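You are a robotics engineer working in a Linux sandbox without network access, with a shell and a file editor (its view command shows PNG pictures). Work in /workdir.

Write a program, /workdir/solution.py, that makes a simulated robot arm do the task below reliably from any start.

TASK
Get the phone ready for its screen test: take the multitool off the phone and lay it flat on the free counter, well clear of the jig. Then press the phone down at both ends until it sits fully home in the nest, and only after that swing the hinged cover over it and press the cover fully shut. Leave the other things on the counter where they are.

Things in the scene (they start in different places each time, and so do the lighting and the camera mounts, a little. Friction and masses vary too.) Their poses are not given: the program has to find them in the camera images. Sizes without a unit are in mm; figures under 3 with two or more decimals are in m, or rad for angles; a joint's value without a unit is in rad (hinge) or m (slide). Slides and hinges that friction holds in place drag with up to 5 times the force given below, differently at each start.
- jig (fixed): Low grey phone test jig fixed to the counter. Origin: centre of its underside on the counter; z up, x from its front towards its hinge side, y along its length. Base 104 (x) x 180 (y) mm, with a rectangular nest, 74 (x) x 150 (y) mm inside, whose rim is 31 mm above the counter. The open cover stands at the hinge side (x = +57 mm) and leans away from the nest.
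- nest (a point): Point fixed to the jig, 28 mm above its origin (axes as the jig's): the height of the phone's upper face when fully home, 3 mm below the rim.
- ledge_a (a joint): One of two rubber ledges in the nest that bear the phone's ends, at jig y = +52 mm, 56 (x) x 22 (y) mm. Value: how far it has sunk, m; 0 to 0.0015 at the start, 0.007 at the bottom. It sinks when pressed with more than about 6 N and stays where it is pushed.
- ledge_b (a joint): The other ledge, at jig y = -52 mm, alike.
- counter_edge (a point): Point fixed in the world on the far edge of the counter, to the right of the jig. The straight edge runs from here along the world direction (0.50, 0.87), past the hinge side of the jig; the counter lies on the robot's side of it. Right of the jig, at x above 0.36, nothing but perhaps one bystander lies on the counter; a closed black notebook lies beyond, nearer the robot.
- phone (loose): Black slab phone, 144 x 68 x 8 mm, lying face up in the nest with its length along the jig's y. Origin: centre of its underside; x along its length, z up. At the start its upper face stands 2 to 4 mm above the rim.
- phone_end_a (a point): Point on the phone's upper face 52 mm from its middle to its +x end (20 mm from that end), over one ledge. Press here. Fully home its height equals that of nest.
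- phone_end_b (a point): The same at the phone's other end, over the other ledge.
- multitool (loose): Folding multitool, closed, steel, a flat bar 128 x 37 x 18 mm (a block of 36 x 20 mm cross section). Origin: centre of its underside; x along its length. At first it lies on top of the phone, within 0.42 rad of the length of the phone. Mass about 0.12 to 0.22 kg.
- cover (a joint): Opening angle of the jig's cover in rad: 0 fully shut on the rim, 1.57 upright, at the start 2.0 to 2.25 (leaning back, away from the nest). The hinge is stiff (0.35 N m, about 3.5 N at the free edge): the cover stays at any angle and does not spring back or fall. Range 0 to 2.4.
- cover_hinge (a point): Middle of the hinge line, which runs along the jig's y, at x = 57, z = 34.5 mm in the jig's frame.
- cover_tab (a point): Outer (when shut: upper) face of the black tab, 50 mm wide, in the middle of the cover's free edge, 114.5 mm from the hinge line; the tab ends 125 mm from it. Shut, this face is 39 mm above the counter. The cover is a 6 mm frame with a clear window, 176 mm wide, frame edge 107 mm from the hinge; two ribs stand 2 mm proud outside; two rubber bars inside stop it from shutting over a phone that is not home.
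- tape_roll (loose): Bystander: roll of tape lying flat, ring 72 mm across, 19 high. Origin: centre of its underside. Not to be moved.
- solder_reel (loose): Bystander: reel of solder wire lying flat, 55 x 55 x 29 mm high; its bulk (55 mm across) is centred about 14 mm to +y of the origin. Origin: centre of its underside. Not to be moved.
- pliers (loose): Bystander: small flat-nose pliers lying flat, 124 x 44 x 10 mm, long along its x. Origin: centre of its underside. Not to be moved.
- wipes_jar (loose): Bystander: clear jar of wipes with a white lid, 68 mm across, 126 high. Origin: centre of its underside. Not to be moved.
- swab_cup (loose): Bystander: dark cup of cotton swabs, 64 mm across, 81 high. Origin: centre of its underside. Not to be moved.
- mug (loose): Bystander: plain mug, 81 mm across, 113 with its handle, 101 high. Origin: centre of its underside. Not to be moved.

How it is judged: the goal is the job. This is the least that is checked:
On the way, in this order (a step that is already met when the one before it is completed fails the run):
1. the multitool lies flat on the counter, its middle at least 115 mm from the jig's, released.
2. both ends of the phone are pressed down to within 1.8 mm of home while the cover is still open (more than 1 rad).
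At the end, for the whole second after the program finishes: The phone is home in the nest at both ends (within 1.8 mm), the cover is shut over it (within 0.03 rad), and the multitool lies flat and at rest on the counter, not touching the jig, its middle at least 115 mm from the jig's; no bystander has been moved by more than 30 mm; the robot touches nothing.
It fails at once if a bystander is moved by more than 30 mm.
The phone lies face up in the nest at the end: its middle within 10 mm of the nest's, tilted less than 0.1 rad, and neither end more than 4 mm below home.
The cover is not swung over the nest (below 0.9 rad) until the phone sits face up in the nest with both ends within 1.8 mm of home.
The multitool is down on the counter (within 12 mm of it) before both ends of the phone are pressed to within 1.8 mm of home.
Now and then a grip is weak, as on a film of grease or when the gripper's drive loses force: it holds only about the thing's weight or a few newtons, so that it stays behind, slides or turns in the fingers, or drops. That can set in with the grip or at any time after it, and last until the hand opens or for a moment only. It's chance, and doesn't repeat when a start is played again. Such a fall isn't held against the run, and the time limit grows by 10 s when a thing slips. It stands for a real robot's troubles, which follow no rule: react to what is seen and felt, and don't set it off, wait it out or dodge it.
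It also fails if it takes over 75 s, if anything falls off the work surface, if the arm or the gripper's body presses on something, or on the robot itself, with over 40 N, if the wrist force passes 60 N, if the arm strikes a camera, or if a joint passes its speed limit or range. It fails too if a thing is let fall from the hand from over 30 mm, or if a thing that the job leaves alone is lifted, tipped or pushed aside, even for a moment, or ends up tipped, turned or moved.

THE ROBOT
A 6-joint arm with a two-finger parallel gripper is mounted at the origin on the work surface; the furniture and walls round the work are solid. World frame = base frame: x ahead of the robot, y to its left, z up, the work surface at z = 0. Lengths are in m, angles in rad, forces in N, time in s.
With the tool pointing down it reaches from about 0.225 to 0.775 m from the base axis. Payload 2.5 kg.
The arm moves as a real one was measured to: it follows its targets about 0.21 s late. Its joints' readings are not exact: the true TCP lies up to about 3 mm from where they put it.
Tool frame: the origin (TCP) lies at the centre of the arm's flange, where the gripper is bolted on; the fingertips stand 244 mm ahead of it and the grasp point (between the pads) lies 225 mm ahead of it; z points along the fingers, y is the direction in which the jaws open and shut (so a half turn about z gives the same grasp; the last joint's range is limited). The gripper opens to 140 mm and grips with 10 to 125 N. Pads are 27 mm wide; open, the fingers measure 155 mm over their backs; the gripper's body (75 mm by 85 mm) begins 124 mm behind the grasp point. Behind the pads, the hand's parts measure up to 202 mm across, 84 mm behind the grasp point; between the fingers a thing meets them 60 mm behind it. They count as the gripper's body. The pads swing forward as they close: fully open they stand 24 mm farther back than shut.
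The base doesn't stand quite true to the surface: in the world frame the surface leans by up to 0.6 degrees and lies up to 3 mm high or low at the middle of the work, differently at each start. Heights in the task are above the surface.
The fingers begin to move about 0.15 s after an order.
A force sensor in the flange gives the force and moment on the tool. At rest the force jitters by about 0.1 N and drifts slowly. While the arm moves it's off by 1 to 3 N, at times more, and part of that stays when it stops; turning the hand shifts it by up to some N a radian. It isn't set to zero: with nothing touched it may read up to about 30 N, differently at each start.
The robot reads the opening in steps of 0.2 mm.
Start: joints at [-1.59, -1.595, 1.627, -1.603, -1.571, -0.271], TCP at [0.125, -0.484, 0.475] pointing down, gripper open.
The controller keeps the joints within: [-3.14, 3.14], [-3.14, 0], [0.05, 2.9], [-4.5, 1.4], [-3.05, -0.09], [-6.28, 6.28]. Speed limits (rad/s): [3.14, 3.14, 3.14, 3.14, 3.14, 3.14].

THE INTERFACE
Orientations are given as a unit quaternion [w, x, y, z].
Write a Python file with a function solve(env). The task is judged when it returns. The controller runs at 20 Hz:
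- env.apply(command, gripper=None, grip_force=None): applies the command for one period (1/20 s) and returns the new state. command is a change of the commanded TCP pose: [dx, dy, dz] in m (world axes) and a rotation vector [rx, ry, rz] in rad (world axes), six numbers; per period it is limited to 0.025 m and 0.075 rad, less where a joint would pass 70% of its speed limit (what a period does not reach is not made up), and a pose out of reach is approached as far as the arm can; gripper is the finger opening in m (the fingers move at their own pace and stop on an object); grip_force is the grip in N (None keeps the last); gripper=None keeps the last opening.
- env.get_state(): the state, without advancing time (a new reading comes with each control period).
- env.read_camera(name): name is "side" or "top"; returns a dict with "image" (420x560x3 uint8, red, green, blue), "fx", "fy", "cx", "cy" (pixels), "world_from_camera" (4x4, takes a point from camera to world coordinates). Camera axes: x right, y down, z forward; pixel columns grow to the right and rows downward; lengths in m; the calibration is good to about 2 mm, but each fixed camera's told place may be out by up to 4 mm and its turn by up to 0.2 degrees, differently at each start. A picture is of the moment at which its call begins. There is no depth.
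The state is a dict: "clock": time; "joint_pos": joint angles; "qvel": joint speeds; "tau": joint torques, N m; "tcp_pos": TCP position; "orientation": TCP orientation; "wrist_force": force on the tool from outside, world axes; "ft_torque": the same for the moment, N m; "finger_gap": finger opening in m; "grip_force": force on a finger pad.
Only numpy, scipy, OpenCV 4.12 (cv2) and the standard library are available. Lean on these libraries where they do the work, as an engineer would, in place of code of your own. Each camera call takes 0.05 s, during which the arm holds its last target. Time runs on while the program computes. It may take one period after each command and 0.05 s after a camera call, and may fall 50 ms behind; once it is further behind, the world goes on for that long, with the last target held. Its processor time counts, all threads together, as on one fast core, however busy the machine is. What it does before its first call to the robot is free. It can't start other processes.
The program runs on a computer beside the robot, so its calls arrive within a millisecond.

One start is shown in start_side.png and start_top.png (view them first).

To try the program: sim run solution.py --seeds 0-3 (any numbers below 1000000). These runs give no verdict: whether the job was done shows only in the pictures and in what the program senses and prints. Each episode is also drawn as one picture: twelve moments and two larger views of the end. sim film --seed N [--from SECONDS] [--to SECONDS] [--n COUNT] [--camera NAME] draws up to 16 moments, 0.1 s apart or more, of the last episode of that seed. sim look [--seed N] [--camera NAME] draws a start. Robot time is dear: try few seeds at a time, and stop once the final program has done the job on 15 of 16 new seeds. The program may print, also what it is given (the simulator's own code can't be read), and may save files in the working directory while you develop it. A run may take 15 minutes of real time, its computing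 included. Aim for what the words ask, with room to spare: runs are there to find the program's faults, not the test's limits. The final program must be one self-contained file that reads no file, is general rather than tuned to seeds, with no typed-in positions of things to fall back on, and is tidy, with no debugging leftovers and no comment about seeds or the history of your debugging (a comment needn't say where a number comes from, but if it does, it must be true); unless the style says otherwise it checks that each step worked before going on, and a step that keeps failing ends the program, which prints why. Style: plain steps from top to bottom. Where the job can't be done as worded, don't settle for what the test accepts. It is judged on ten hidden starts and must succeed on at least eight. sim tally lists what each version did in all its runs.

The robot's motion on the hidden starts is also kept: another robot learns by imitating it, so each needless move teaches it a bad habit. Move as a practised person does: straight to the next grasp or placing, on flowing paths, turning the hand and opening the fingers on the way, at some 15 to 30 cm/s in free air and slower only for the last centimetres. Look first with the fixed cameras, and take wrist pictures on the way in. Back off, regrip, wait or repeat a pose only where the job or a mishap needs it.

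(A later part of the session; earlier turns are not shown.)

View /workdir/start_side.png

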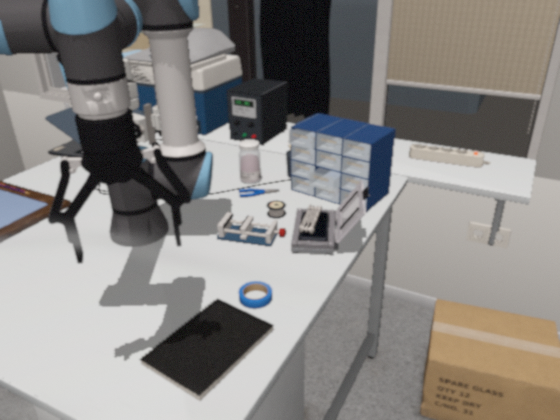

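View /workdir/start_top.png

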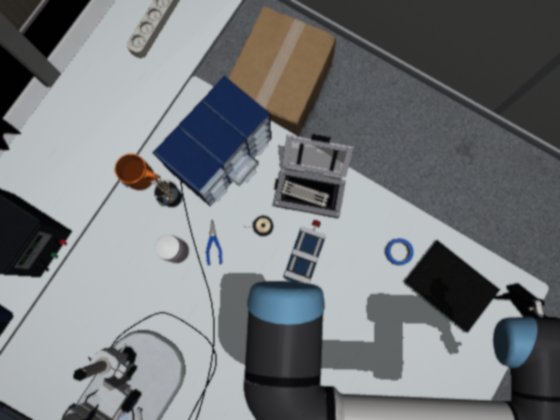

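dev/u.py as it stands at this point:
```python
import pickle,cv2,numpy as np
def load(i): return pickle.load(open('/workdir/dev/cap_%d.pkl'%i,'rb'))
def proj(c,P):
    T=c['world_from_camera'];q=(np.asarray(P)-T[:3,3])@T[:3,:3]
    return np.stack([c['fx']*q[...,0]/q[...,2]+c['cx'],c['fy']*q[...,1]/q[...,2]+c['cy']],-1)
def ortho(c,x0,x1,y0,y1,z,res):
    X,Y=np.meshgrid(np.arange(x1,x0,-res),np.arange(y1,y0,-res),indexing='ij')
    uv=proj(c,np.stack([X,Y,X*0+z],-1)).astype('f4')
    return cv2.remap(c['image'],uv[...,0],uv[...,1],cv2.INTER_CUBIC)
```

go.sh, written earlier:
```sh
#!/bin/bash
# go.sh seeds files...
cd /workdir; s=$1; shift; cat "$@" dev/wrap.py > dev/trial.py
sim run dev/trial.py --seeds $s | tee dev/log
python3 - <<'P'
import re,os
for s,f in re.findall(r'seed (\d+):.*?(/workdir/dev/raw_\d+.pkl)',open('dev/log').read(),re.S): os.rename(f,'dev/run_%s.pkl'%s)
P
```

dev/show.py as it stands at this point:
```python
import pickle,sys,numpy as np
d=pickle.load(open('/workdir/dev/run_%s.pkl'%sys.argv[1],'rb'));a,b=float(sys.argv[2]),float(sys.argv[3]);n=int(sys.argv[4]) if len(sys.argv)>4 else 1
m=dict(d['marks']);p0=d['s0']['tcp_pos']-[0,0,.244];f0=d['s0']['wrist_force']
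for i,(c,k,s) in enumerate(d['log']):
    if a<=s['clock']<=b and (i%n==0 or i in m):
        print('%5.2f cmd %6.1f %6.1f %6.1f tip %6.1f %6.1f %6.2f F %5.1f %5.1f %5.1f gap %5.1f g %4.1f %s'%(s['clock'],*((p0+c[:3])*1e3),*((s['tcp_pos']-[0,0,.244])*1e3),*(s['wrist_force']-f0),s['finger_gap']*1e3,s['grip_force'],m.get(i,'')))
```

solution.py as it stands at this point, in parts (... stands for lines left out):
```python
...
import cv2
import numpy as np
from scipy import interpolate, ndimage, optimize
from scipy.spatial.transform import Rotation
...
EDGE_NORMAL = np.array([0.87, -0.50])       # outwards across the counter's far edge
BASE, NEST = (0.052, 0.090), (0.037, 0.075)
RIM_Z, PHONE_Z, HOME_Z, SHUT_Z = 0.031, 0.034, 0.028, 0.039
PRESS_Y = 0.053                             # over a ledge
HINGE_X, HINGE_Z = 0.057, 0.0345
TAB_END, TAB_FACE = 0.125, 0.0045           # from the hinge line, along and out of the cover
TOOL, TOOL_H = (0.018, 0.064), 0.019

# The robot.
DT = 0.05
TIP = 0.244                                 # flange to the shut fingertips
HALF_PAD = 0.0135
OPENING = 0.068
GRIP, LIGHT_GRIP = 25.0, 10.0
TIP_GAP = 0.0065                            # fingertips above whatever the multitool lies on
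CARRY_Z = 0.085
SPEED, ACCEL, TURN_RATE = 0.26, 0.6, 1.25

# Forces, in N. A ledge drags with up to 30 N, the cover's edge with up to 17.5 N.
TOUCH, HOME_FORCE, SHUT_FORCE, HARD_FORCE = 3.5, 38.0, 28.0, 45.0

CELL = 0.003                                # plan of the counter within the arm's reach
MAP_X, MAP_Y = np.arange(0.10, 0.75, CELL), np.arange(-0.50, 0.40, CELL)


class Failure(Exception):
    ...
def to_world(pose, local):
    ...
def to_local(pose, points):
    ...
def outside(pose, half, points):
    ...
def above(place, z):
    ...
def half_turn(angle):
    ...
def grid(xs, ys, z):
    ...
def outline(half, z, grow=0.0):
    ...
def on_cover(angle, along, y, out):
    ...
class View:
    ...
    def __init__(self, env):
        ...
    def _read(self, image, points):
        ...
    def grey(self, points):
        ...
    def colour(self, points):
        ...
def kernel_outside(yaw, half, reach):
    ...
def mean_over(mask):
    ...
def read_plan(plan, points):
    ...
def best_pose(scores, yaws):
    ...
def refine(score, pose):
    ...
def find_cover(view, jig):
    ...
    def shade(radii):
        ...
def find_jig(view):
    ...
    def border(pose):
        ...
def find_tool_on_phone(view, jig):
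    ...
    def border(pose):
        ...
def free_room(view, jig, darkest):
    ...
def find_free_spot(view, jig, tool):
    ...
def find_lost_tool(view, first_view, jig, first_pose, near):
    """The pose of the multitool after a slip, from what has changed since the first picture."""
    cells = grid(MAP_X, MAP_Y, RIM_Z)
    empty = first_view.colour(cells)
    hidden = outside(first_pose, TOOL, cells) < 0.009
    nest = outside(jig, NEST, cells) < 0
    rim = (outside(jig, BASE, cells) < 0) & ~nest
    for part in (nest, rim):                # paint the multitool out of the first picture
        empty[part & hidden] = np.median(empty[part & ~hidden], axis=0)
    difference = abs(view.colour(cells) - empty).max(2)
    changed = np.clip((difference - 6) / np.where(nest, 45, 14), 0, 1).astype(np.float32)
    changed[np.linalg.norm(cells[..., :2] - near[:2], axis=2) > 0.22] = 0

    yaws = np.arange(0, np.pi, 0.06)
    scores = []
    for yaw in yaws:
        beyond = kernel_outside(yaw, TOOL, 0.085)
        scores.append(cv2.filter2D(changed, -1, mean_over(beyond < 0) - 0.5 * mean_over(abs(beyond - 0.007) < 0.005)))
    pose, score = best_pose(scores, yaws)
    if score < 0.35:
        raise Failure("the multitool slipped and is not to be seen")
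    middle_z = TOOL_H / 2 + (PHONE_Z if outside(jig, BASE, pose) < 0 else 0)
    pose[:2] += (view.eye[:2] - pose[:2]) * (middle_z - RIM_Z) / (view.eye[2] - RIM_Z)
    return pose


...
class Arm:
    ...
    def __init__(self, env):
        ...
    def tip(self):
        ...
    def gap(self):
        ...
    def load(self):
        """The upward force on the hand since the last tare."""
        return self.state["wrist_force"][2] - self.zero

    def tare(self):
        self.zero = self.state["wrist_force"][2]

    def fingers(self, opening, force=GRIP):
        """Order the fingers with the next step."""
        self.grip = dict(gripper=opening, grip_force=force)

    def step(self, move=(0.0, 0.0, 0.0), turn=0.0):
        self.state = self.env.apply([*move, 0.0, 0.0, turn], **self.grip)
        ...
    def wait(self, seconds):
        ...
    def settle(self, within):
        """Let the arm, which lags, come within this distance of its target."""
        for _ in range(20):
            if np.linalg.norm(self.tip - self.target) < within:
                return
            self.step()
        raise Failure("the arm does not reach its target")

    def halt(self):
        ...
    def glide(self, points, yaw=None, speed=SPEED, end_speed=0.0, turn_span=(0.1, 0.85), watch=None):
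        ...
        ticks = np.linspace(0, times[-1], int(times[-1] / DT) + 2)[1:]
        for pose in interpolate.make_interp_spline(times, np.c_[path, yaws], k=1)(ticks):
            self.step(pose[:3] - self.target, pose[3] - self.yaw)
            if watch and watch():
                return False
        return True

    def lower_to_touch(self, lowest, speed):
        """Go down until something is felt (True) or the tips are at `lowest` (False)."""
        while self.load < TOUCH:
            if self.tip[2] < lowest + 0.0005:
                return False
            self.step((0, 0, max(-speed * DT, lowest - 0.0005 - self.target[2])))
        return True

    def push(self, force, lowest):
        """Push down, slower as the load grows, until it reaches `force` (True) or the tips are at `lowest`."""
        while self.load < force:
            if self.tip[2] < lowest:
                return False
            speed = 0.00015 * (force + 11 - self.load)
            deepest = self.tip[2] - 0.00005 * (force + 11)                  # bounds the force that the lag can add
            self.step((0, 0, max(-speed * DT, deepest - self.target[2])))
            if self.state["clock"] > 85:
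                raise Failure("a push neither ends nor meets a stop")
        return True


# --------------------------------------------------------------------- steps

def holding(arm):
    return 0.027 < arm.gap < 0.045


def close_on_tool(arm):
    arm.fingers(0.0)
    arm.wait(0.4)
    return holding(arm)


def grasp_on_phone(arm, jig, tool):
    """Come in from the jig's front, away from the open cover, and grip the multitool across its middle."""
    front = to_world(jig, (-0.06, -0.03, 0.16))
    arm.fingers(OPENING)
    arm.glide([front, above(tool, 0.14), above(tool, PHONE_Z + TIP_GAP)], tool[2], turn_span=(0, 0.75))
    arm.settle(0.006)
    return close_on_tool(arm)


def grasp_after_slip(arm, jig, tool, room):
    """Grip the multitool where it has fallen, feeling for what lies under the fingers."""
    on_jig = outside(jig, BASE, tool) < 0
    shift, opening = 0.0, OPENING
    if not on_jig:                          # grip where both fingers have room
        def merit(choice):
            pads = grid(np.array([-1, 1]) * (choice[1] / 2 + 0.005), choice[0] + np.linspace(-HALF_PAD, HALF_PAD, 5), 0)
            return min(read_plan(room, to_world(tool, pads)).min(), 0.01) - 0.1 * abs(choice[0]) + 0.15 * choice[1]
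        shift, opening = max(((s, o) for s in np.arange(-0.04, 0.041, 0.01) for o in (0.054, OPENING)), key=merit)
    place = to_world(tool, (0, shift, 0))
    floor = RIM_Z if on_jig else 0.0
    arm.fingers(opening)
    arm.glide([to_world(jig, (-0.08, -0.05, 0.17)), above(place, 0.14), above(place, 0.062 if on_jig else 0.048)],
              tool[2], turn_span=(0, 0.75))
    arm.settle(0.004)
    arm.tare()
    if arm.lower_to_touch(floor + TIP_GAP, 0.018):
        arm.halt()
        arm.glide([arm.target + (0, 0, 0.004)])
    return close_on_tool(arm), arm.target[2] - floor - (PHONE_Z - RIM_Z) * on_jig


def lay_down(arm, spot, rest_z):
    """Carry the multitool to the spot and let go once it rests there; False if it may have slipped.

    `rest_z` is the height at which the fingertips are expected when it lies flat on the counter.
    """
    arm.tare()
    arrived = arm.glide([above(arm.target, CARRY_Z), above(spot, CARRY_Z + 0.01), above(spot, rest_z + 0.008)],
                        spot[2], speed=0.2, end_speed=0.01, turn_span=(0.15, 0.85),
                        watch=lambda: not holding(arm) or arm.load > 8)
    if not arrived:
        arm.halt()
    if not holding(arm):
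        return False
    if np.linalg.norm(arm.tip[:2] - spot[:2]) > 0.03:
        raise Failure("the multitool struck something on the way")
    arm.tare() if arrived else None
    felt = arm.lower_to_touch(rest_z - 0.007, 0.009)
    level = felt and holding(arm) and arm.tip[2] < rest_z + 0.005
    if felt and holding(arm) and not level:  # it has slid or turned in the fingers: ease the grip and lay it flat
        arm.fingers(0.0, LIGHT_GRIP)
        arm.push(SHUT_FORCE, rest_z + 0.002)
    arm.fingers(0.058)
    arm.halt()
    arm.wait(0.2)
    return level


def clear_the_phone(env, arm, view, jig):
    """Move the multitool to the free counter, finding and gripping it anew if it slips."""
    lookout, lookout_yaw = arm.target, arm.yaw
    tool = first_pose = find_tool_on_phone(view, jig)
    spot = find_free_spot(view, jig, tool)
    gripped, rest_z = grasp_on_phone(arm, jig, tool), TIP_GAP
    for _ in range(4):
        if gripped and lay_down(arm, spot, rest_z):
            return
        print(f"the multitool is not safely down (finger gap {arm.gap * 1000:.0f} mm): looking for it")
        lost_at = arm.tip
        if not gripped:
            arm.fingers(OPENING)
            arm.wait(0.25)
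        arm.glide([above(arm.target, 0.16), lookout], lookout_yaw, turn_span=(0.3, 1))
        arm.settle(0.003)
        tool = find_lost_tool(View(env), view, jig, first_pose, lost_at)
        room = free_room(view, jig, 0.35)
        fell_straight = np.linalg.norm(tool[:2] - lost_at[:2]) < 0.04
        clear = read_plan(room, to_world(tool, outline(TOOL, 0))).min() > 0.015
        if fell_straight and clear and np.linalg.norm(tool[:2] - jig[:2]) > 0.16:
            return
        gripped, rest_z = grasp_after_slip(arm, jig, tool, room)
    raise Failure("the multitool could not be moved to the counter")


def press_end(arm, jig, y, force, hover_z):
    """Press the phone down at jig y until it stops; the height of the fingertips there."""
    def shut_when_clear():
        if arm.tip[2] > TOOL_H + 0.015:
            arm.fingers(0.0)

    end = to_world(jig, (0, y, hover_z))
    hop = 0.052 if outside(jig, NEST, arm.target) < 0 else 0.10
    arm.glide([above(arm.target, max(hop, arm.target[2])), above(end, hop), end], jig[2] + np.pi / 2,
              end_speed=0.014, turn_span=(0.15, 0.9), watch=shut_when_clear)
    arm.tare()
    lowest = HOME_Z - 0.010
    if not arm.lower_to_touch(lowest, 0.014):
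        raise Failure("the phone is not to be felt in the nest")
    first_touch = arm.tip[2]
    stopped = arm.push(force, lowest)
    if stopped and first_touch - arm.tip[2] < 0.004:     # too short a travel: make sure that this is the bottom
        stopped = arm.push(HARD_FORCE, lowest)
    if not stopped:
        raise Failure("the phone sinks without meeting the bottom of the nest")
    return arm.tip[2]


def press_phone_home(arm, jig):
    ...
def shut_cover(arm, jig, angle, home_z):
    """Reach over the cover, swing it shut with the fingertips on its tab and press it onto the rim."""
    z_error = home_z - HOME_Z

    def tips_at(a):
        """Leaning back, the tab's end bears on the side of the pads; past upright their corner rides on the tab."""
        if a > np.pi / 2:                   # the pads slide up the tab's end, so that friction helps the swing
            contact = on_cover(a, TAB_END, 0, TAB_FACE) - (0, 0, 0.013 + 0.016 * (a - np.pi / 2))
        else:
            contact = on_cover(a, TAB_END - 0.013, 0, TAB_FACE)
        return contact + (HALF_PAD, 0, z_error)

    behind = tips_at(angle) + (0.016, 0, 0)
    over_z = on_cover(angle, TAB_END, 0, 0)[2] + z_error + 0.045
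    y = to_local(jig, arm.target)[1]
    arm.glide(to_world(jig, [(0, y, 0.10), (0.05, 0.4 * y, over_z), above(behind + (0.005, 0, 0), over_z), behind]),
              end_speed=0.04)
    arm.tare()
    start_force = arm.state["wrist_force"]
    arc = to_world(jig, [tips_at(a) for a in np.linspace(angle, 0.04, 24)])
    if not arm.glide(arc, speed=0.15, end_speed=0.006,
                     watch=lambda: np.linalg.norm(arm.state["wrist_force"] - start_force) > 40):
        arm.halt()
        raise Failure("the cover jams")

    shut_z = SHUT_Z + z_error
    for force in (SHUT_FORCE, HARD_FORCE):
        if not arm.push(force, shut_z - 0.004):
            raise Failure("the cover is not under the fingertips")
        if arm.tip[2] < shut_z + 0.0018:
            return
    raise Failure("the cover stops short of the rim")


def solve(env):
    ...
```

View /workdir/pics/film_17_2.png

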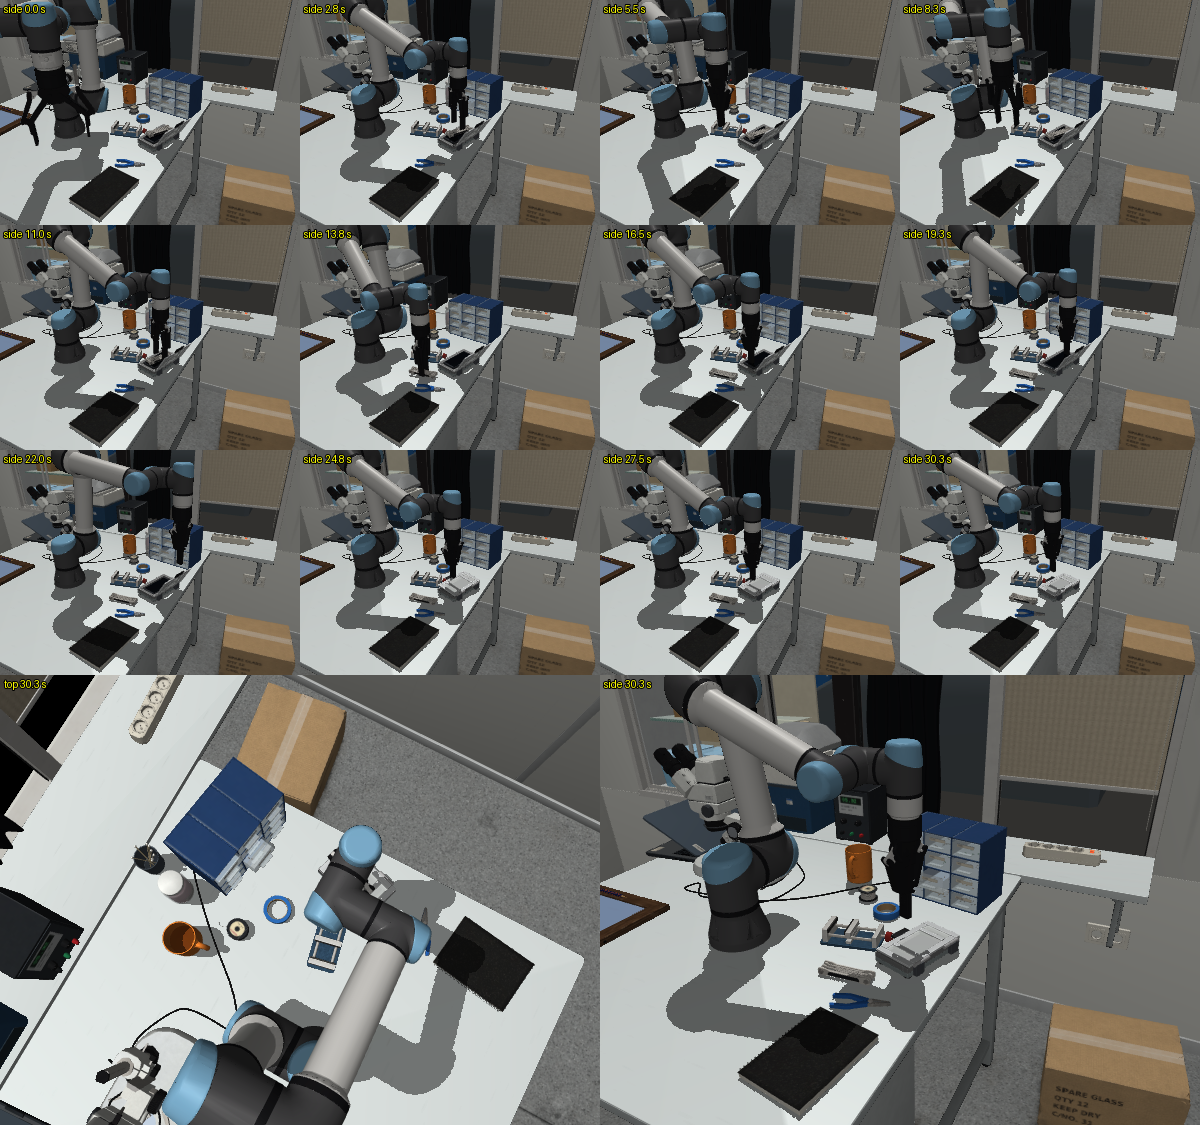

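```bash
cd /workdir; python3 - <<'E'
s=open('solution.py').read()
def rep(a,b):
    global s
    assert s.count(a)==1,a
    s=s.replace(a,b)
def between(a,b,new):
    global s
    i=s.index(a);j=s.index(b,i);s=s[:i]+new+s[j:]
rep("GRIP, LIGHT_GRIP = 25.0, 10.0\n","")
rep("TOUCH, HOME_FORCE, SHUT_FORCE, HARD_FORCE = 3.5, 38.0, 28.0, 45.0","GRIP, TOUCH, SEAT_FORCE, SHUT_FORCE, HOME_FORCE, HARD_FORCE = 25.0, 3.5, 14.0, 28.0, 36.0, 43.0")
rep("""    def fingers(self, opening, force=GRIP):""","""    def fingers(self, opening):""")
rep("grip_force=force)","grip_force=GRIP)")
rep('''        """Let the arm, which lags, come within this distance of its target."""
        for _ in range(20):
            if np.linalg.norm(self.tip - self.target) < within:
                return
            self.step()
        raise Failure("the arm does not reach its target")
''','''        """Let the arm, which lags, come within this distance of its target, unless it meets a stop."""
        for _ in range(20):
            if np.linalg.norm(self.tip - self.target) < within or self.load > SHUT_FORCE:
                return
            self.step()
''')
between("    def push(self","# -----",'''    def push(self, force, lowest):
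        """Push down, slower as the load grows, until it reaches `force` (True) or the tips are at `lowest`."""
        aim = force + 12
        while self.load < force:
            if self.tip[2] < lowest:
                return False
            deepest = self.tip[2] - aim / STIFFNESS     # bounds the force that the arm's lag can add
            self.step((0, 0, max(-PUSH_GAIN * (aim - self.load) * DT, deepest - self.target[2])))
        return True


''')
rep("SPEED, ACCEL, TURN_RATE = 0.26, 0.6, 1.25\n","""SPEED, TOUCH_SPEED, ACCEL, TURN_RATE = 0.26, 0.014, 0.6, 1.25
STIFFNESS = 20000.0                         # N per m of target beyond a solid stop, roughly
PUSH_GAIN = 0.00017                         # m/s per N of force still lacking
""")
rep("def lower_to_touch(self, lowest, speed):","def lower_to_touch(self, lowest):")
rep("max(-speed * DT, lowest","max(-TOUCH_SPEED * DT, lowest")
rep("""    difference = abs(view.colour(cells) - empty).max(2)
""","""    now = view.colour(cells)
    difference = abs(now * np.median((empty + 1) / (now + 1)) - empty).max(2)
""")
rep("""def close_on_tool(arm):
""","""def close_on_tool(arm):
""")
rep("""    arm.settle(0.006)
""","""    arm.settle(0.006)
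    arm.tare()
""")
between("    floor = RIM_Z if on_jig","def clear_the_phone",'''    arm.fingers(opening)
    arm.glide([to_world(jig, (-0.08, -0.05, 0.17)), above(place, 0.14), above(place, 0.058 if on_jig else 0.048)],
              tool[2], end_speed=TOUCH_SPEED, turn_span=(0, 0.75))
    arm.tare()
    if arm.lower_to_touch(TIP_GAP + (RIM_Z if on_jig else 0)):
        arm.halt()
        arm.glide([arm.target + (0, 0, 0.004)])
    return close_on_tool(arm)


def lay_down(arm, spot):
    """Carry the multitool to the spot, seat it and let go; True if it was felt lying flat there."""
    start = arm.tip

    def mishap():
        return not holding(arm) or (arm.load > TOUCH + 1 and np.linalg.norm(arm.tip - start) > 0.01)

    if not arm.glide([above(start, CARRY_Z), above(spot, CARRY_Z + 0.01), above(spot, TOOL_H + 0.001)],
                     spot[2], speed=0.2, end_speed=TOUCH_SPEED, turn_span=(0.15, 0.85), watch=mishap):
        if not holding(arm):
            return False
        arm.halt()                          # it has turned in the fingers and hangs low
        if np.linalg.norm(arm.tip[:2] - spot[:2]) > 0.02:
            arm.glide([arm.target + (0, 0, 0.05), above(spot, 0.12), above(spot, 0.07)], spot[2],
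                      speed=0.15, end_speed=TOUCH_SPEED)
    arm.lower_to_touch(-0.005)
    arm.push(SEAT_FORCE, -0.005)
    if arm.tip[2] > TOOL_H + 0.005:         # still on one end: press it flat
        arm.push(SHUT_FORCE, TOOL_H)
    # Had it left the fingers on the last centimetres, they would now stand on its back.
    flat = arm.tip[2] < TOOL_H + 0.005 and (holding(arm) or arm.tip[2] > TOOL_H - 0.006)
    arm.fingers(0.058)
    arm.halt()
    arm.wait(0.15)
    return flat


''')
rep("    gripped, rest_z = grasp_on_phone(arm, jig, tool), TIP_GAP\n","    gripped = grasp_on_phone(arm, jig, tool)\n")
rep("lay_down(arm, spot, rest_z):","lay_down(arm, spot):")
rep("gripped, rest_z = grasp_after","gripped = grasp_after")
rep("end_speed=0.014, turn","end_speed=TOUCH_SPEED, turn")
rep("arm.lower_to_touch(lowest, 0.014)","arm.lower_to_touch(lowest)")
rep("(0.016, 0, 0)\n","(0.022, 0, 0)\n")
rep("""    shut_z = SHUT_Z + z_error
""","""    arm.settle(0.002)
    shut_z = SHUT_Z + z_error
""")
rep("np.linspace(angle, 0.04, 24)","np.linspace(angle, 0.03, 24)")
open('solution.py','w').write(s)
E
for p in "3 11" "5 14" "6 14" "8 17"; do set -- $p; echo "DROP=$2" > dev/d.py; dev/go.sh $1 solution.py dev/d.py | grep -v -e raw_ -e find_jig -e '1 run'; done
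```

```text
seed 3: ran (27.74 s, 0.39 s of it while the program computed)
  peaks (forces smoothed over 0.04 s; joint_speed as a share of its limit): {'wrist_N': 45.71, 'joint_speed': 0.47}
  printed:
    0.0 find_tool_on_phone [ 0.4337 -0.0875 -0.1903]
    0.0 find_free_spot [ 0.286  -0.185   1.0097]
    3.4 grasp_on_phone True
    4.3 lay_down False
    the multitool is not safely down (finger gap 21 mm): looking for it
    6.6 find_lost_tool [ 0.392  -0.1088  2.82  ]
    11.4 grasp_after_slip True
    14.6 lay_down True
    17.9 press_end 0.025358509120104733
    20.5 press_end 0.025807002244983557
    25.8 shut_cover None
    done: multitool on the counter, phone home, cover shut
seed 3 drawn, picture: /workdir/pics/film_18_3.png
seed 5: stopped at 17.85 s: the force at the wrist passed 60 N (17.85 s, 0.39 s of it while the program computed)
  peaks (forces smoothed over 0.04 s; joint_speed as a share of its limit): {'wrist_N': 60.31, 'joint_speed': 0.55}
  printed:
    0.0 find_tool_on_phone [ 0.4595 -0.0342 -0.8913]
    0.0 find_free_spot [ 0.28   -0.173  -1.7913]
    3.7 grasp_on_phone True
    4.7 lay_down False
    the multitool is not safely down (finger gap 21 mm): looking for it
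    7.1 find_lost_tool [ 0.3979 -0.0791  2.04  ]
    12.0 grasp_after_slip True
    15.2 lay_down True
    17.8 press_end 0.02828635907219368
seed 5 drawn, picture: /workdir/pics/film_19_5.png
seed 6: stopped at 15.48 s: the force at the wrist passed 60 N (15.48 s, 0.39 s of it while the program computed)
  peaks (forces smoothed over 0.04 s; joint_speed as a share of its limit): {'wrist_N': 60.88, 'joint_speed': 0.52}
  printed:
    0.0 find_tool_on_phone [ 0.4528 -0.1294  0.196 ]
    0.0 find_free_spot [ 0.271 -0.179  1.096]
    3.4 grasp_on_phone True
    4.4 lay_down False
    the multitool is not safely down (finger gap 21 mm): looking for it
    6.5 find_lost_tool [ 0.376  -0.1545  0.54  ]
    12.7 grasp_after_slip True
seed 6 drawn, picture: /workdir/pics/film_20_6.png
seed 8: ran (28.58 s, 0.38 s of it while the program computed)
  peaks (forces smoothed over 0.04 s; joint_speed as a share of its limit): {'wrist_N': 47.41, 'joint_speed': 0.55}
  printed:
    0.0 find_tool_on_phone [ 0.432  -0.0354 -0.4935]
    0.0 find_free_spot [ 0.265  -0.2    -0.9435]
    3.6 grasp_on_phone True
    4.7 lay_down False
    the multitool is not safely down (finger gap 21 mm): looking for it
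    6.9 find_lost_tool [ 0.3366 -0.1763  1.74  ]
    13.1 grasp_after_slip True
    15.6 lay_down True
    18.8 press_end 0.02776687313611992
    21.4 press_end 0.027294911799201405
    26.6 shut_cover None
    done: multitool on the counter, phone home, cover shut
seed 8 drawn, picture: /workdir/pics/film_21_8.png
```

```bash
cd /workdir; python3 dev/show.py 5 16.8 18; echo; python3 dev/show.py 6 10.5 13.2 3;python3 dev/show.py 6 14.3 16; echo;  python3 dev/show.py 3 16.9 18.1;  python3 dev/show.py 8 14.7 15.8
cd dev; cat > lost.py <<'E'
import sys;sys.path[:0]=['/workdir']
from solution import *
from u import ortho
import pickle
class E:
    def __init__(s,c): s.c=c
    def read_camera(s,n): return s.c
A=[]
for k in sys.argv[1:]:
    d=pickle.load(open('run_%s.pkl'%k,'rb'));a=View(E(d['pics'][0][2]));J,an=find_jig(a);T=find_tool_on_phone(a,J)
    for i,n,c in d['pics'][1:]:
        p=find_lost_tool(View(E(c)),a,J,T,np.array([.37,-.13,0]));o=ortho(c,.2,.55,-.32,.03,.025,.0007)[...,::-1].copy()
        for q in to_world(p,outline(TOOL,0)): cv2.circle(o,(int((.03-q[1])/.0007),int((.55-q[0])/.0007)),1,(0,0,255))
        cv2.putText(o,k,(5,25),0,.8,(0,0,255),2);A.append(o[:500,:500])
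while len(A)%4: A.append(A[0]*0)
cv2.imwrite('o.png',np.vstack([np.hstack(A[i:i+4]) for i in range(0,len(A),4)]))
E
python3 lost.py 1 2 3 5 6 8
```

View /workdir/dev/o.png

```text
16.84 cmd  419.3  -99.2   37.8 tip  394.7 -131.0  41.46 F  -2.2  -1.6   0.9 gap   0.0 g  0.0 
16.89 cmd  419.3  -99.2   37.1 tip  394.7 -131.1  40.41 F  -1.9  -1.8   0.5 gap   0.0 g  0.0 
16.94 cmd  419.3  -99.2   36.4 tip  394.8 -131.1  39.49 F  -1.9  -1.3   0.5 gap   0.0 g  0.0 
16.99 cmd  419.3  -99.2   35.7 tip  394.9 -131.1  38.65 F  -1.5  -1.6   0.6 gap   0.0 g  0.0 
17.04 cmd  419.3  -99.2   35.0 tip  394.9 -131.0  37.86 F  -1.9  -1.9   0.4 gap   0.0 g  0.0 
17.09 cmd  419.3  -99.2   34.3 tip  394.9 -131.1  37.13 F  -1.8  -1.6   0.7 gap   0.0 g  0.0 
17.14 cmd  419.3  -99.2   33.6 tip  394.9 -131.0  36.42 F  -1.6  -2.1   0.8 gap   0.0 g  0.0 
17.19 cmd  419.3  -99.2   32.9 tip  394.9 -131.0  35.66 F  -1.4  -1.4   0.3 gap   0.0 g  0.0 
17.24 cmd  419.3  -99.2   32.2 tip  394.9 -131.1  34.96 F  -1.3  -1.4   0.1 gap   0.0 g  0.0 
17.29 cmd  419.3  -99.2   31.5 tip  394.9 -131.1  34.26 F  -1.5  -1.5   0.4 gap   0.0 g  0.0 
17.34 cmd  419.3  -99.2   30.8 tip  394.9 -131.1  33.52 F  -1.6  -1.4   0.6 gap   0.0 g  0.0 
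17.39 cmd  419.3  -99.2   30.1 tip  394.9 -131.0  32.85 F  -2.0  -1.5   0.6 gap   0.0 g  0.0 
17.44 cmd  419.3  -99.2   29.4 tip  394.9 -131.0  32.15 F  -1.9  -1.7   0.6 gap   0.0 g  0.0 
17.49 cmd  419.3  -99.2   28.7 tip  394.9 -131.1  31.42 F  -1.9  -1.7   0.3 gap   0.0 g  0.0 
17.54 cmd  419.3  -99.2   28.0 tip  394.9 -131.1  30.75 F  -1.6  -1.7   0.1 gap   0.0 g  0.0 
17.59 cmd  419.3  -99.2   27.3 tip  394.9 -131.0  30.05 F  -1.9  -1.8   0.1 gap   0.0 g  0.0 
17.64 cmd  419.3  -99.2   26.6 tip  394.9 -131.1  29.30 F  -2.0  -1.5   0.3 gap   0.0 g  0.0 
17.69 cmd  419.3  -99.2   25.9 tip  394.9 -131.1  28.65 F  -2.7  -1.3   3.7 gap   0.0 g  2.4 
17.74 cmd  419.3  -99.2   26.2 tip  395.0 -131.1  28.39 F -15.1   6.5  36.7 gap   0.0 g 18.3 
17.79 cmd  419.3  -99.2   26.1 tip  394.9 -131.0  28.29 F -21.5  10.5  51.8 gap   0.0 g 25.8 
17.84 cmd  419.3  -99.2   27.2 tip  394.9 -130.9  28.25 F -25.0  12.6  60.3 gap   0.0 g 30.1 press_end

10.59 cmd  360.5 -128.8   27.7 tip  360.6 -128.8  30.57 F  -1.9   0.1   0.7 gap  54.0 g  0.0 
10.74 cmd  360.5 -128.8   25.6 tip  360.6 -128.7  28.44 F  -2.0   0.5   0.4 gap  54.0 g  0.0 
10.89 cmd  360.5 -128.8   23.5 tip  360.6 -128.8  26.34 F  -1.8   0.3   0.6 gap  54.0 g  0.0 
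11.04 cmd  360.5 -128.8   21.4 tip  360.5 -128.8  24.24 F  -1.9   0.3   1.1 gap  54.0 g  0.0 
11.19 cmd  360.5 -128.8   19.3 tip  360.6 -128.8  22.15 F  -1.5   0.1   0.5 gap  54.0 g  0.0 
11.34 cmd  360.5 -128.8   17.2 tip  360.6 -128.8  20.06 F  -1.6   0.4   1.0 gap  54.0 g  0.0 
11.49 cmd  360.5 -128.8   15.1 tip  360.5 -128.8  17.93 F  -1.4   0.4   1.0 gap  54.0 g  0.0 
11.64 cmd  360.5 -128.8   13.0 tip  360.6 -128.8  15.84 F  -1.6   0.1   0.6 gap  54.0 g  0.0 
11.79 cmd  360.5 -128.8   10.9 tip  360.6 -128.8  13.75 F  -1.5   0.2   0.7 gap  54.0 g  0.0 
11.94 cmd  360.5 -128.8    8.8 tip  360.6 -128.8  11.67 F  -1.8   0.2   0.6 gap  54.0 g  0.0 
12.09 cmd  360.5 -128.8    6.7 tip  360.6 -128.8   9.55 F  -1.8   0.1   0.5 gap  54.0 g  0.0 
12.24 cmd  360.5 -128.8    6.0 tip  360.6 -128.8   7.52 F  -1.6   0.1   0.2 gap  54.0 g  0.0 
12.39 cmd  360.5 -128.8    6.0 tip  360.5 -128.8   6.43 F  -1.9  -0.0   0.9 gap  54.0 g  0.0 
12.54 cmd  360.5 -128.8    6.0 tip  360.6 -128.8   6.12 F  -2.0  -0.9   1.0 gap  44.2 g  0.0 
12.69 cmd  360.5 -128.8    6.0 tip  360.6 -128.8   6.11 F  -2.2   0.4   3.4 gap  35.0 g 27.6 
12.79 cmd  360.5 -128.8    7.2 tip  360.6 -128.8   6.10 F  -2.3   0.3   3.8 gap  35.0 g 27.6 lay_down
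12.84 cmd  360.5 -128.8    9.4 tip  360.6 -128.8   6.17 F  -1.4  -0.0   0.3 gap  35.0 g 27.4 
12.99 cmd  358.6 -129.9   25.3 tip  360.4 -128.8   9.26 F  -1.6   0.5  -2.7 gap  35.0 g 27.1 
13.14 cmd  348.1 -135.7   50.0 tip  358.6 -130.0  21.58 F  -0.4   1.6  -2.9 gap  35.0 g 27.1 
14.34 cmd  271.0 -179.0   14.4 tip  271.1 -178.9  17.55 F  -3.8   0.3  -1.0 gap  35.0 g 27.1 
14.39 cmd  271.0 -179.0   13.7 tip  271.1 -178.9  16.69 F  -4.2   0.1  -1.1 gap  35.0 g 27.1 
14.44 cmd  271.0 -179.0   13.0 tip  271.0 -178.9  15.87 F  -4.5   0.4  -1.5 gap  35.0 g 27.1 
14.49 cmd  271.0 -179.0   12.3 tip  271.0 -179.0  15.16 F  -4.1  -0.1  -0.7 gap  35.0 g 27.1 
14.54 cmd  271.0 -179.0   11.6 tip  271.0 -179.0  14.42 F  -4.3  -0.1  -1.2 gap  35.0 g 27.1 
14.59 cmd  271.0 -179.0   10.9 tip  271.0 -178.9  13.68 F  -4.2   0.2  -1.0 gap  35.0 g 27.1 
14.64 cmd  271.0 -179.0   10.2 tip  271.0 -179.0  12.97 F  -4.2  -0.1  -1.3 gap  35.0 g 27.1 
14.69 cmd  271.0 -179.0    9.5 tip  271.0 -179.0  12.26 F  -4.1  -0.3  -1.0 gap  35.0 g 27.1 
14.74 cmd  271.0 -179.0    8.8 tip  271.0 -179.0  11.54 F  -4.5  -0.3  -0.8 gap  35.0 g 27.1 
14.79 cmd  271.0 -179.0    8.1 tip  271.0 -179.0  10.85 F  -4.3   0.1  -0.9 gap  35.0 g 27.1 
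14.84 cmd  271.0 -179.0    7.4 tip  271.0 -178.9  10.15 F  -4.3  -0.1  -1.2 gap  35.0 g 27.1 
14.89 cmd  271.0 -179.0    6.7 tip  271.0 -179.0   9.44 F  -4.4   0.3  -0.8 gap  35.0 g 27.1 
14.94 cmd  271.0 -179.0    6.0 tip  271.0 -179.0   8.77 F  -4.2   0.3  -1.2 gap  35.0 g 27.1 
14.99 cmd  271.0 -179.0    5.3 tip  271.0 -179.0   8.03 F  -4.2   0.0  -1.1 gap  35.0 g 27.1 
15.04 cmd  271.0 -179.0    4.6 tip  271.0 -179.0   7.34 F  -4.4  -0.2  -1.2 gap  35.0 g 27.1 
15.09 cmd  271.0 -179.0    3.9 tip  271.0 -178.9   6.63 F  -4.1  -0.3  -1.0 gap  35.0 g 27.1 
15.14 cmd  271.0 -179.0    3.2 tip  271.0 -178.9   5.96 F  -3.7  -0.0  -0.9 gap  35.0 g 27.1 
15.19 cmd  271.0 -179.0    2.5 tip  271.0 -179.0   5.23 F  -3.9  -0.2  -1.2 gap  35.0 g 27.1 
15.24 cmd  271.0 -179.0    1.8 tip  271.0 -179.0   4.52 F  -4.1  -0.0  -1.1 gap  35.0 g 27.1 
15.29 cmd  271.0 -179.0    1.1 tip  271.0 -179.0   3.85 F  -4.3  -0.3  -1.0 gap  35.0 g 27.1 
15.34 cmd  271.0 -179.0    0.4 tip  271.0 -179.0   3.14 F  -4.0  -0.3  -1.0 gap  35.0 g 27.1 
15.39 cmd  271.0 -179.0   -0.3 tip  271.0 -178.9   2.46 F  -3.8   0.2  -1.2 gap  35.0 g 27.1 
15.44 cmd  271.0 -179.0   -1.0 tip  271.1 -179.0   2.16 F -16.8  17.7  50.7 gap  35.0 g 51.7 

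16.94 cmd  423.3 -138.4   28.7 tip  423.3 -138.4  30.50 F  -6.5   3.4  11.9 gap   0.0 g  6.0 
16.99 cmd  423.3 -138.4   28.4 tip  423.3 -138.4  29.99 F  -5.8   2.5  11.6 gap  -0.0 g  5.9 
17.04 cmd  423.3 -138.4   28.1 tip  423.3 -138.4  29.62 F  -6.0   2.6  12.1 gap  -0.0 g  6.0 
17.09 cmd  423.3 -138.4   27.8 tip  423.3 -138.4  29.32 F  -5.8   2.7  12.2 gap  -0.0 g  6.0 
17.14 cmd  423.3 -138.4   27.5 tip  423.3 -138.4  29.09 F  -5.9   2.8  11.8 gap  -0.0 g  6.0 
17.19 cmd  423.3 -138.4   27.2 tip  423.3 -138.4  28.76 F  -5.7   2.5  12.4 gap  -0.0 g  6.0 
17.24 cmd  423.3 -138.4   26.9 tip  423.3 -138.4  28.51 F  -5.9   2.1  12.1 gap  -0.0 g  6.0 
17.29 cmd  423.3 -138.4   26.6 tip  423.3 -138.4  28.23 F  -5.9   2.1  12.1 gap  -0.0 g  6.1 
17.34 cmd  423.3 -138.4   26.3 tip  423.3 -138.4  27.94 F  -6.1   2.2  12.4 gap  -0.0 g  6.1 
17.39 cmd  423.3 -138.4   26.0 tip  423.3 -138.4  27.65 F  -6.4   2.1  12.3 gap  -0.0 g  6.1 
17.44 cmd  423.3 -138.4   25.7 tip  423.3 -138.4  27.37 F  -6.5   2.0  12.5 gap  -0.0 g  6.1 
17.49 cmd  423.3 -138.4   25.4 tip  423.3 -138.4  27.07 F  -6.3   1.9  12.2 gap  -0.0 g  6.1 
17.54 cmd  423.3 -138.4   25.1 tip  423.3 -138.4  26.76 F  -6.4   1.6  12.1 gap  -0.0 g  6.1 
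17.59 cmd  423.3 -138.4   24.8 tip  423.3 -138.4  26.46 F  -6.1   1.6  12.1 gap  -0.0 g  6.1 
17.64 cmd  423.3 -138.4   24.5 tip  423.3 -138.4  26.19 F  -6.2   1.4  12.2 gap  -0.0 g  6.2 
17.69 cmd  423.3 -138.4   24.2 tip  423.3 -138.5  25.89 F  -6.4   1.1  12.4 gap  -0.0 g  6.2 
17.74 cmd  423.3 -138.4   23.9 tip  423.3 -138.4  25.69 F  -8.8   3.3  19.6 gap  -0.0 g  9.9 
17.79 cmd  423.3 -138.4   23.6 tip  423.3 -138.4  25.55 F -10.8   4.5  25.6 gap  -0.0 g 12.8 
17.84 cmd  423.3 -138.4   23.5 tip  423.3 -138.4  25.44 F -12.8   5.7  31.3 gap  -0.0 g 15.6 
17.89 cmd  423.3 -138.4   23.3 tip  423.3 -138.4  25.36 F -14.8   6.8  36.5 gap  -0.0 g 18.2 
17.94 cmd  423.3 -138.3   24.4 tip  423.3 -138.4  25.27 F -16.5   8.0  41.0 gap  -0.0 g 20.4 press_end
17.99 cmd  423.5 -137.9   26.7 tip  423.3 -138.4  25.26 F -16.8   8.1  40.8 gap  -0.0 g 20.3 
18.04 cmd  424.1 -136.4   30.0 tip  423.3 -138.3  25.45 F -13.8   4.9  29.8 gap  -0.0 g 14.9 
18.09 cmd  425.4 -133.2   33.7 tip  423.3 -138.1  25.94 F  -7.0  -0.9   8.2 gap  -0.0 g  4.3 
14.73 cmd  265.0 -200.0   12.3 tip  265.0 -199.9  15.11 F  10.1   3.7  -1.9 gap  34.3 g 24.3 
14.78 cmd  265.0 -200.0   11.6 tip  265.0 -200.0  14.40 F  10.3   4.4  -2.5 gap  34.3 g 24.3 
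14.83 cmd  265.0 -200.0   10.9 tip  265.0 -200.0  13.64 F   9.9   4.3  -2.3 gap  34.3 g 24.3 
14.88 cmd  265.0 -200.0   10.2 tip  265.0 -199.9  12.93 F   9.7   4.0  -2.6 gap  34.3 g 24.3 
14.93 cmd  265.0 -200.0    9.5 tip  265.0 -200.0  12.25 F   9.8   4.2  -2.3 gap  34.3 g 24.3 
14.98 cmd  265.0 -200.0    8.8 tip  265.0 -200.0  11.54 F  10.0   4.3  -2.1 gap  34.3 g 24.3 
15.03 cmd  265.0 -200.0    8.1 tip  265.0 -200.0  10.84 F   9.8   4.3  -1.9 gap  34.3 g 24.3 
15.08 cmd  265.0 -200.0    7.4 tip  265.0 -200.0  10.13 F  10.1   3.6  -1.7 gap  34.3 g 24.3 
15.13 cmd  265.0 -200.0    6.7 tip  265.0 -199.9   9.40 F   9.9   4.2  -1.5 gap  34.3 g 24.3 
15.18 cmd  265.0 -200.0    6.0 tip  265.0 -200.0   8.71 F  10.1   3.9  -1.9 gap  34.3 g 24.3 
15.23 cmd  265.0 -200.0    5.3 tip  265.0 -200.0   8.02 F  10.0   4.1  -1.7 gap  34.3 g 24.3 
15.28 cmd  265.0 -200.0    4.6 tip  265.0 -199.9   7.28 F  10.4   4.5  -1.6 gap  34.3 g 24.3 
15.33 cmd  265.0 -200.0    3.9 tip  265.0 -200.0   6.64 F   9.3   4.3  -1.6 gap  34.3 g 24.3 
15.38 cmd  265.0 -200.0    3.2 tip  265.1 -200.1   6.33 F   8.0   8.2  21.5 gap  34.3 g 26.3 
15.43 cmd  265.1 -200.1    6.3 tip  265.2 -200.3   6.17 F   6.4  11.0  37.0 gap  34.3 g 27.7 
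15.48 cmd  265.1 -200.1    6.3 tip  265.3 -200.4   6.21 F   7.1   9.5  33.6 gap  34.3 g 27.2 
15.53 cmd  265.1 -200.1    6.3 tip  265.3 -200.4   6.29 F   9.1   6.3  21.3 gap  34.3 g 26.2 
15.58 cmd  265.1 -200.1    6.3 tip  265.1 -200.2   5.89 F   9.8   4.9  -0.4 gap  44.2 g  0.0 
15.63 cmd  265.1 -200.1    7.6 tip  265.0 -200.1   5.76 F  10.1   4.4   0.1 gap  56.2 g  0.0 press_end
15.68 cmd  265.1 -200.1    9.8 tip  265.0 -200.1   6.01 F  10.0   4.4  -0.5 gap  57.8 g  0.0 
15.73 cmd  265.4 -199.9   13.7 tip  265.1 -200.1   6.58 F   9.8   4.1  -0.7 gap  58.1 g  0.0 
15.78 cmd  266.1 -199.4   19.0 tip  265.1 -200.0   7.68 F  10.2   3.5  -0.6 gap  58.1 g  0.0
```

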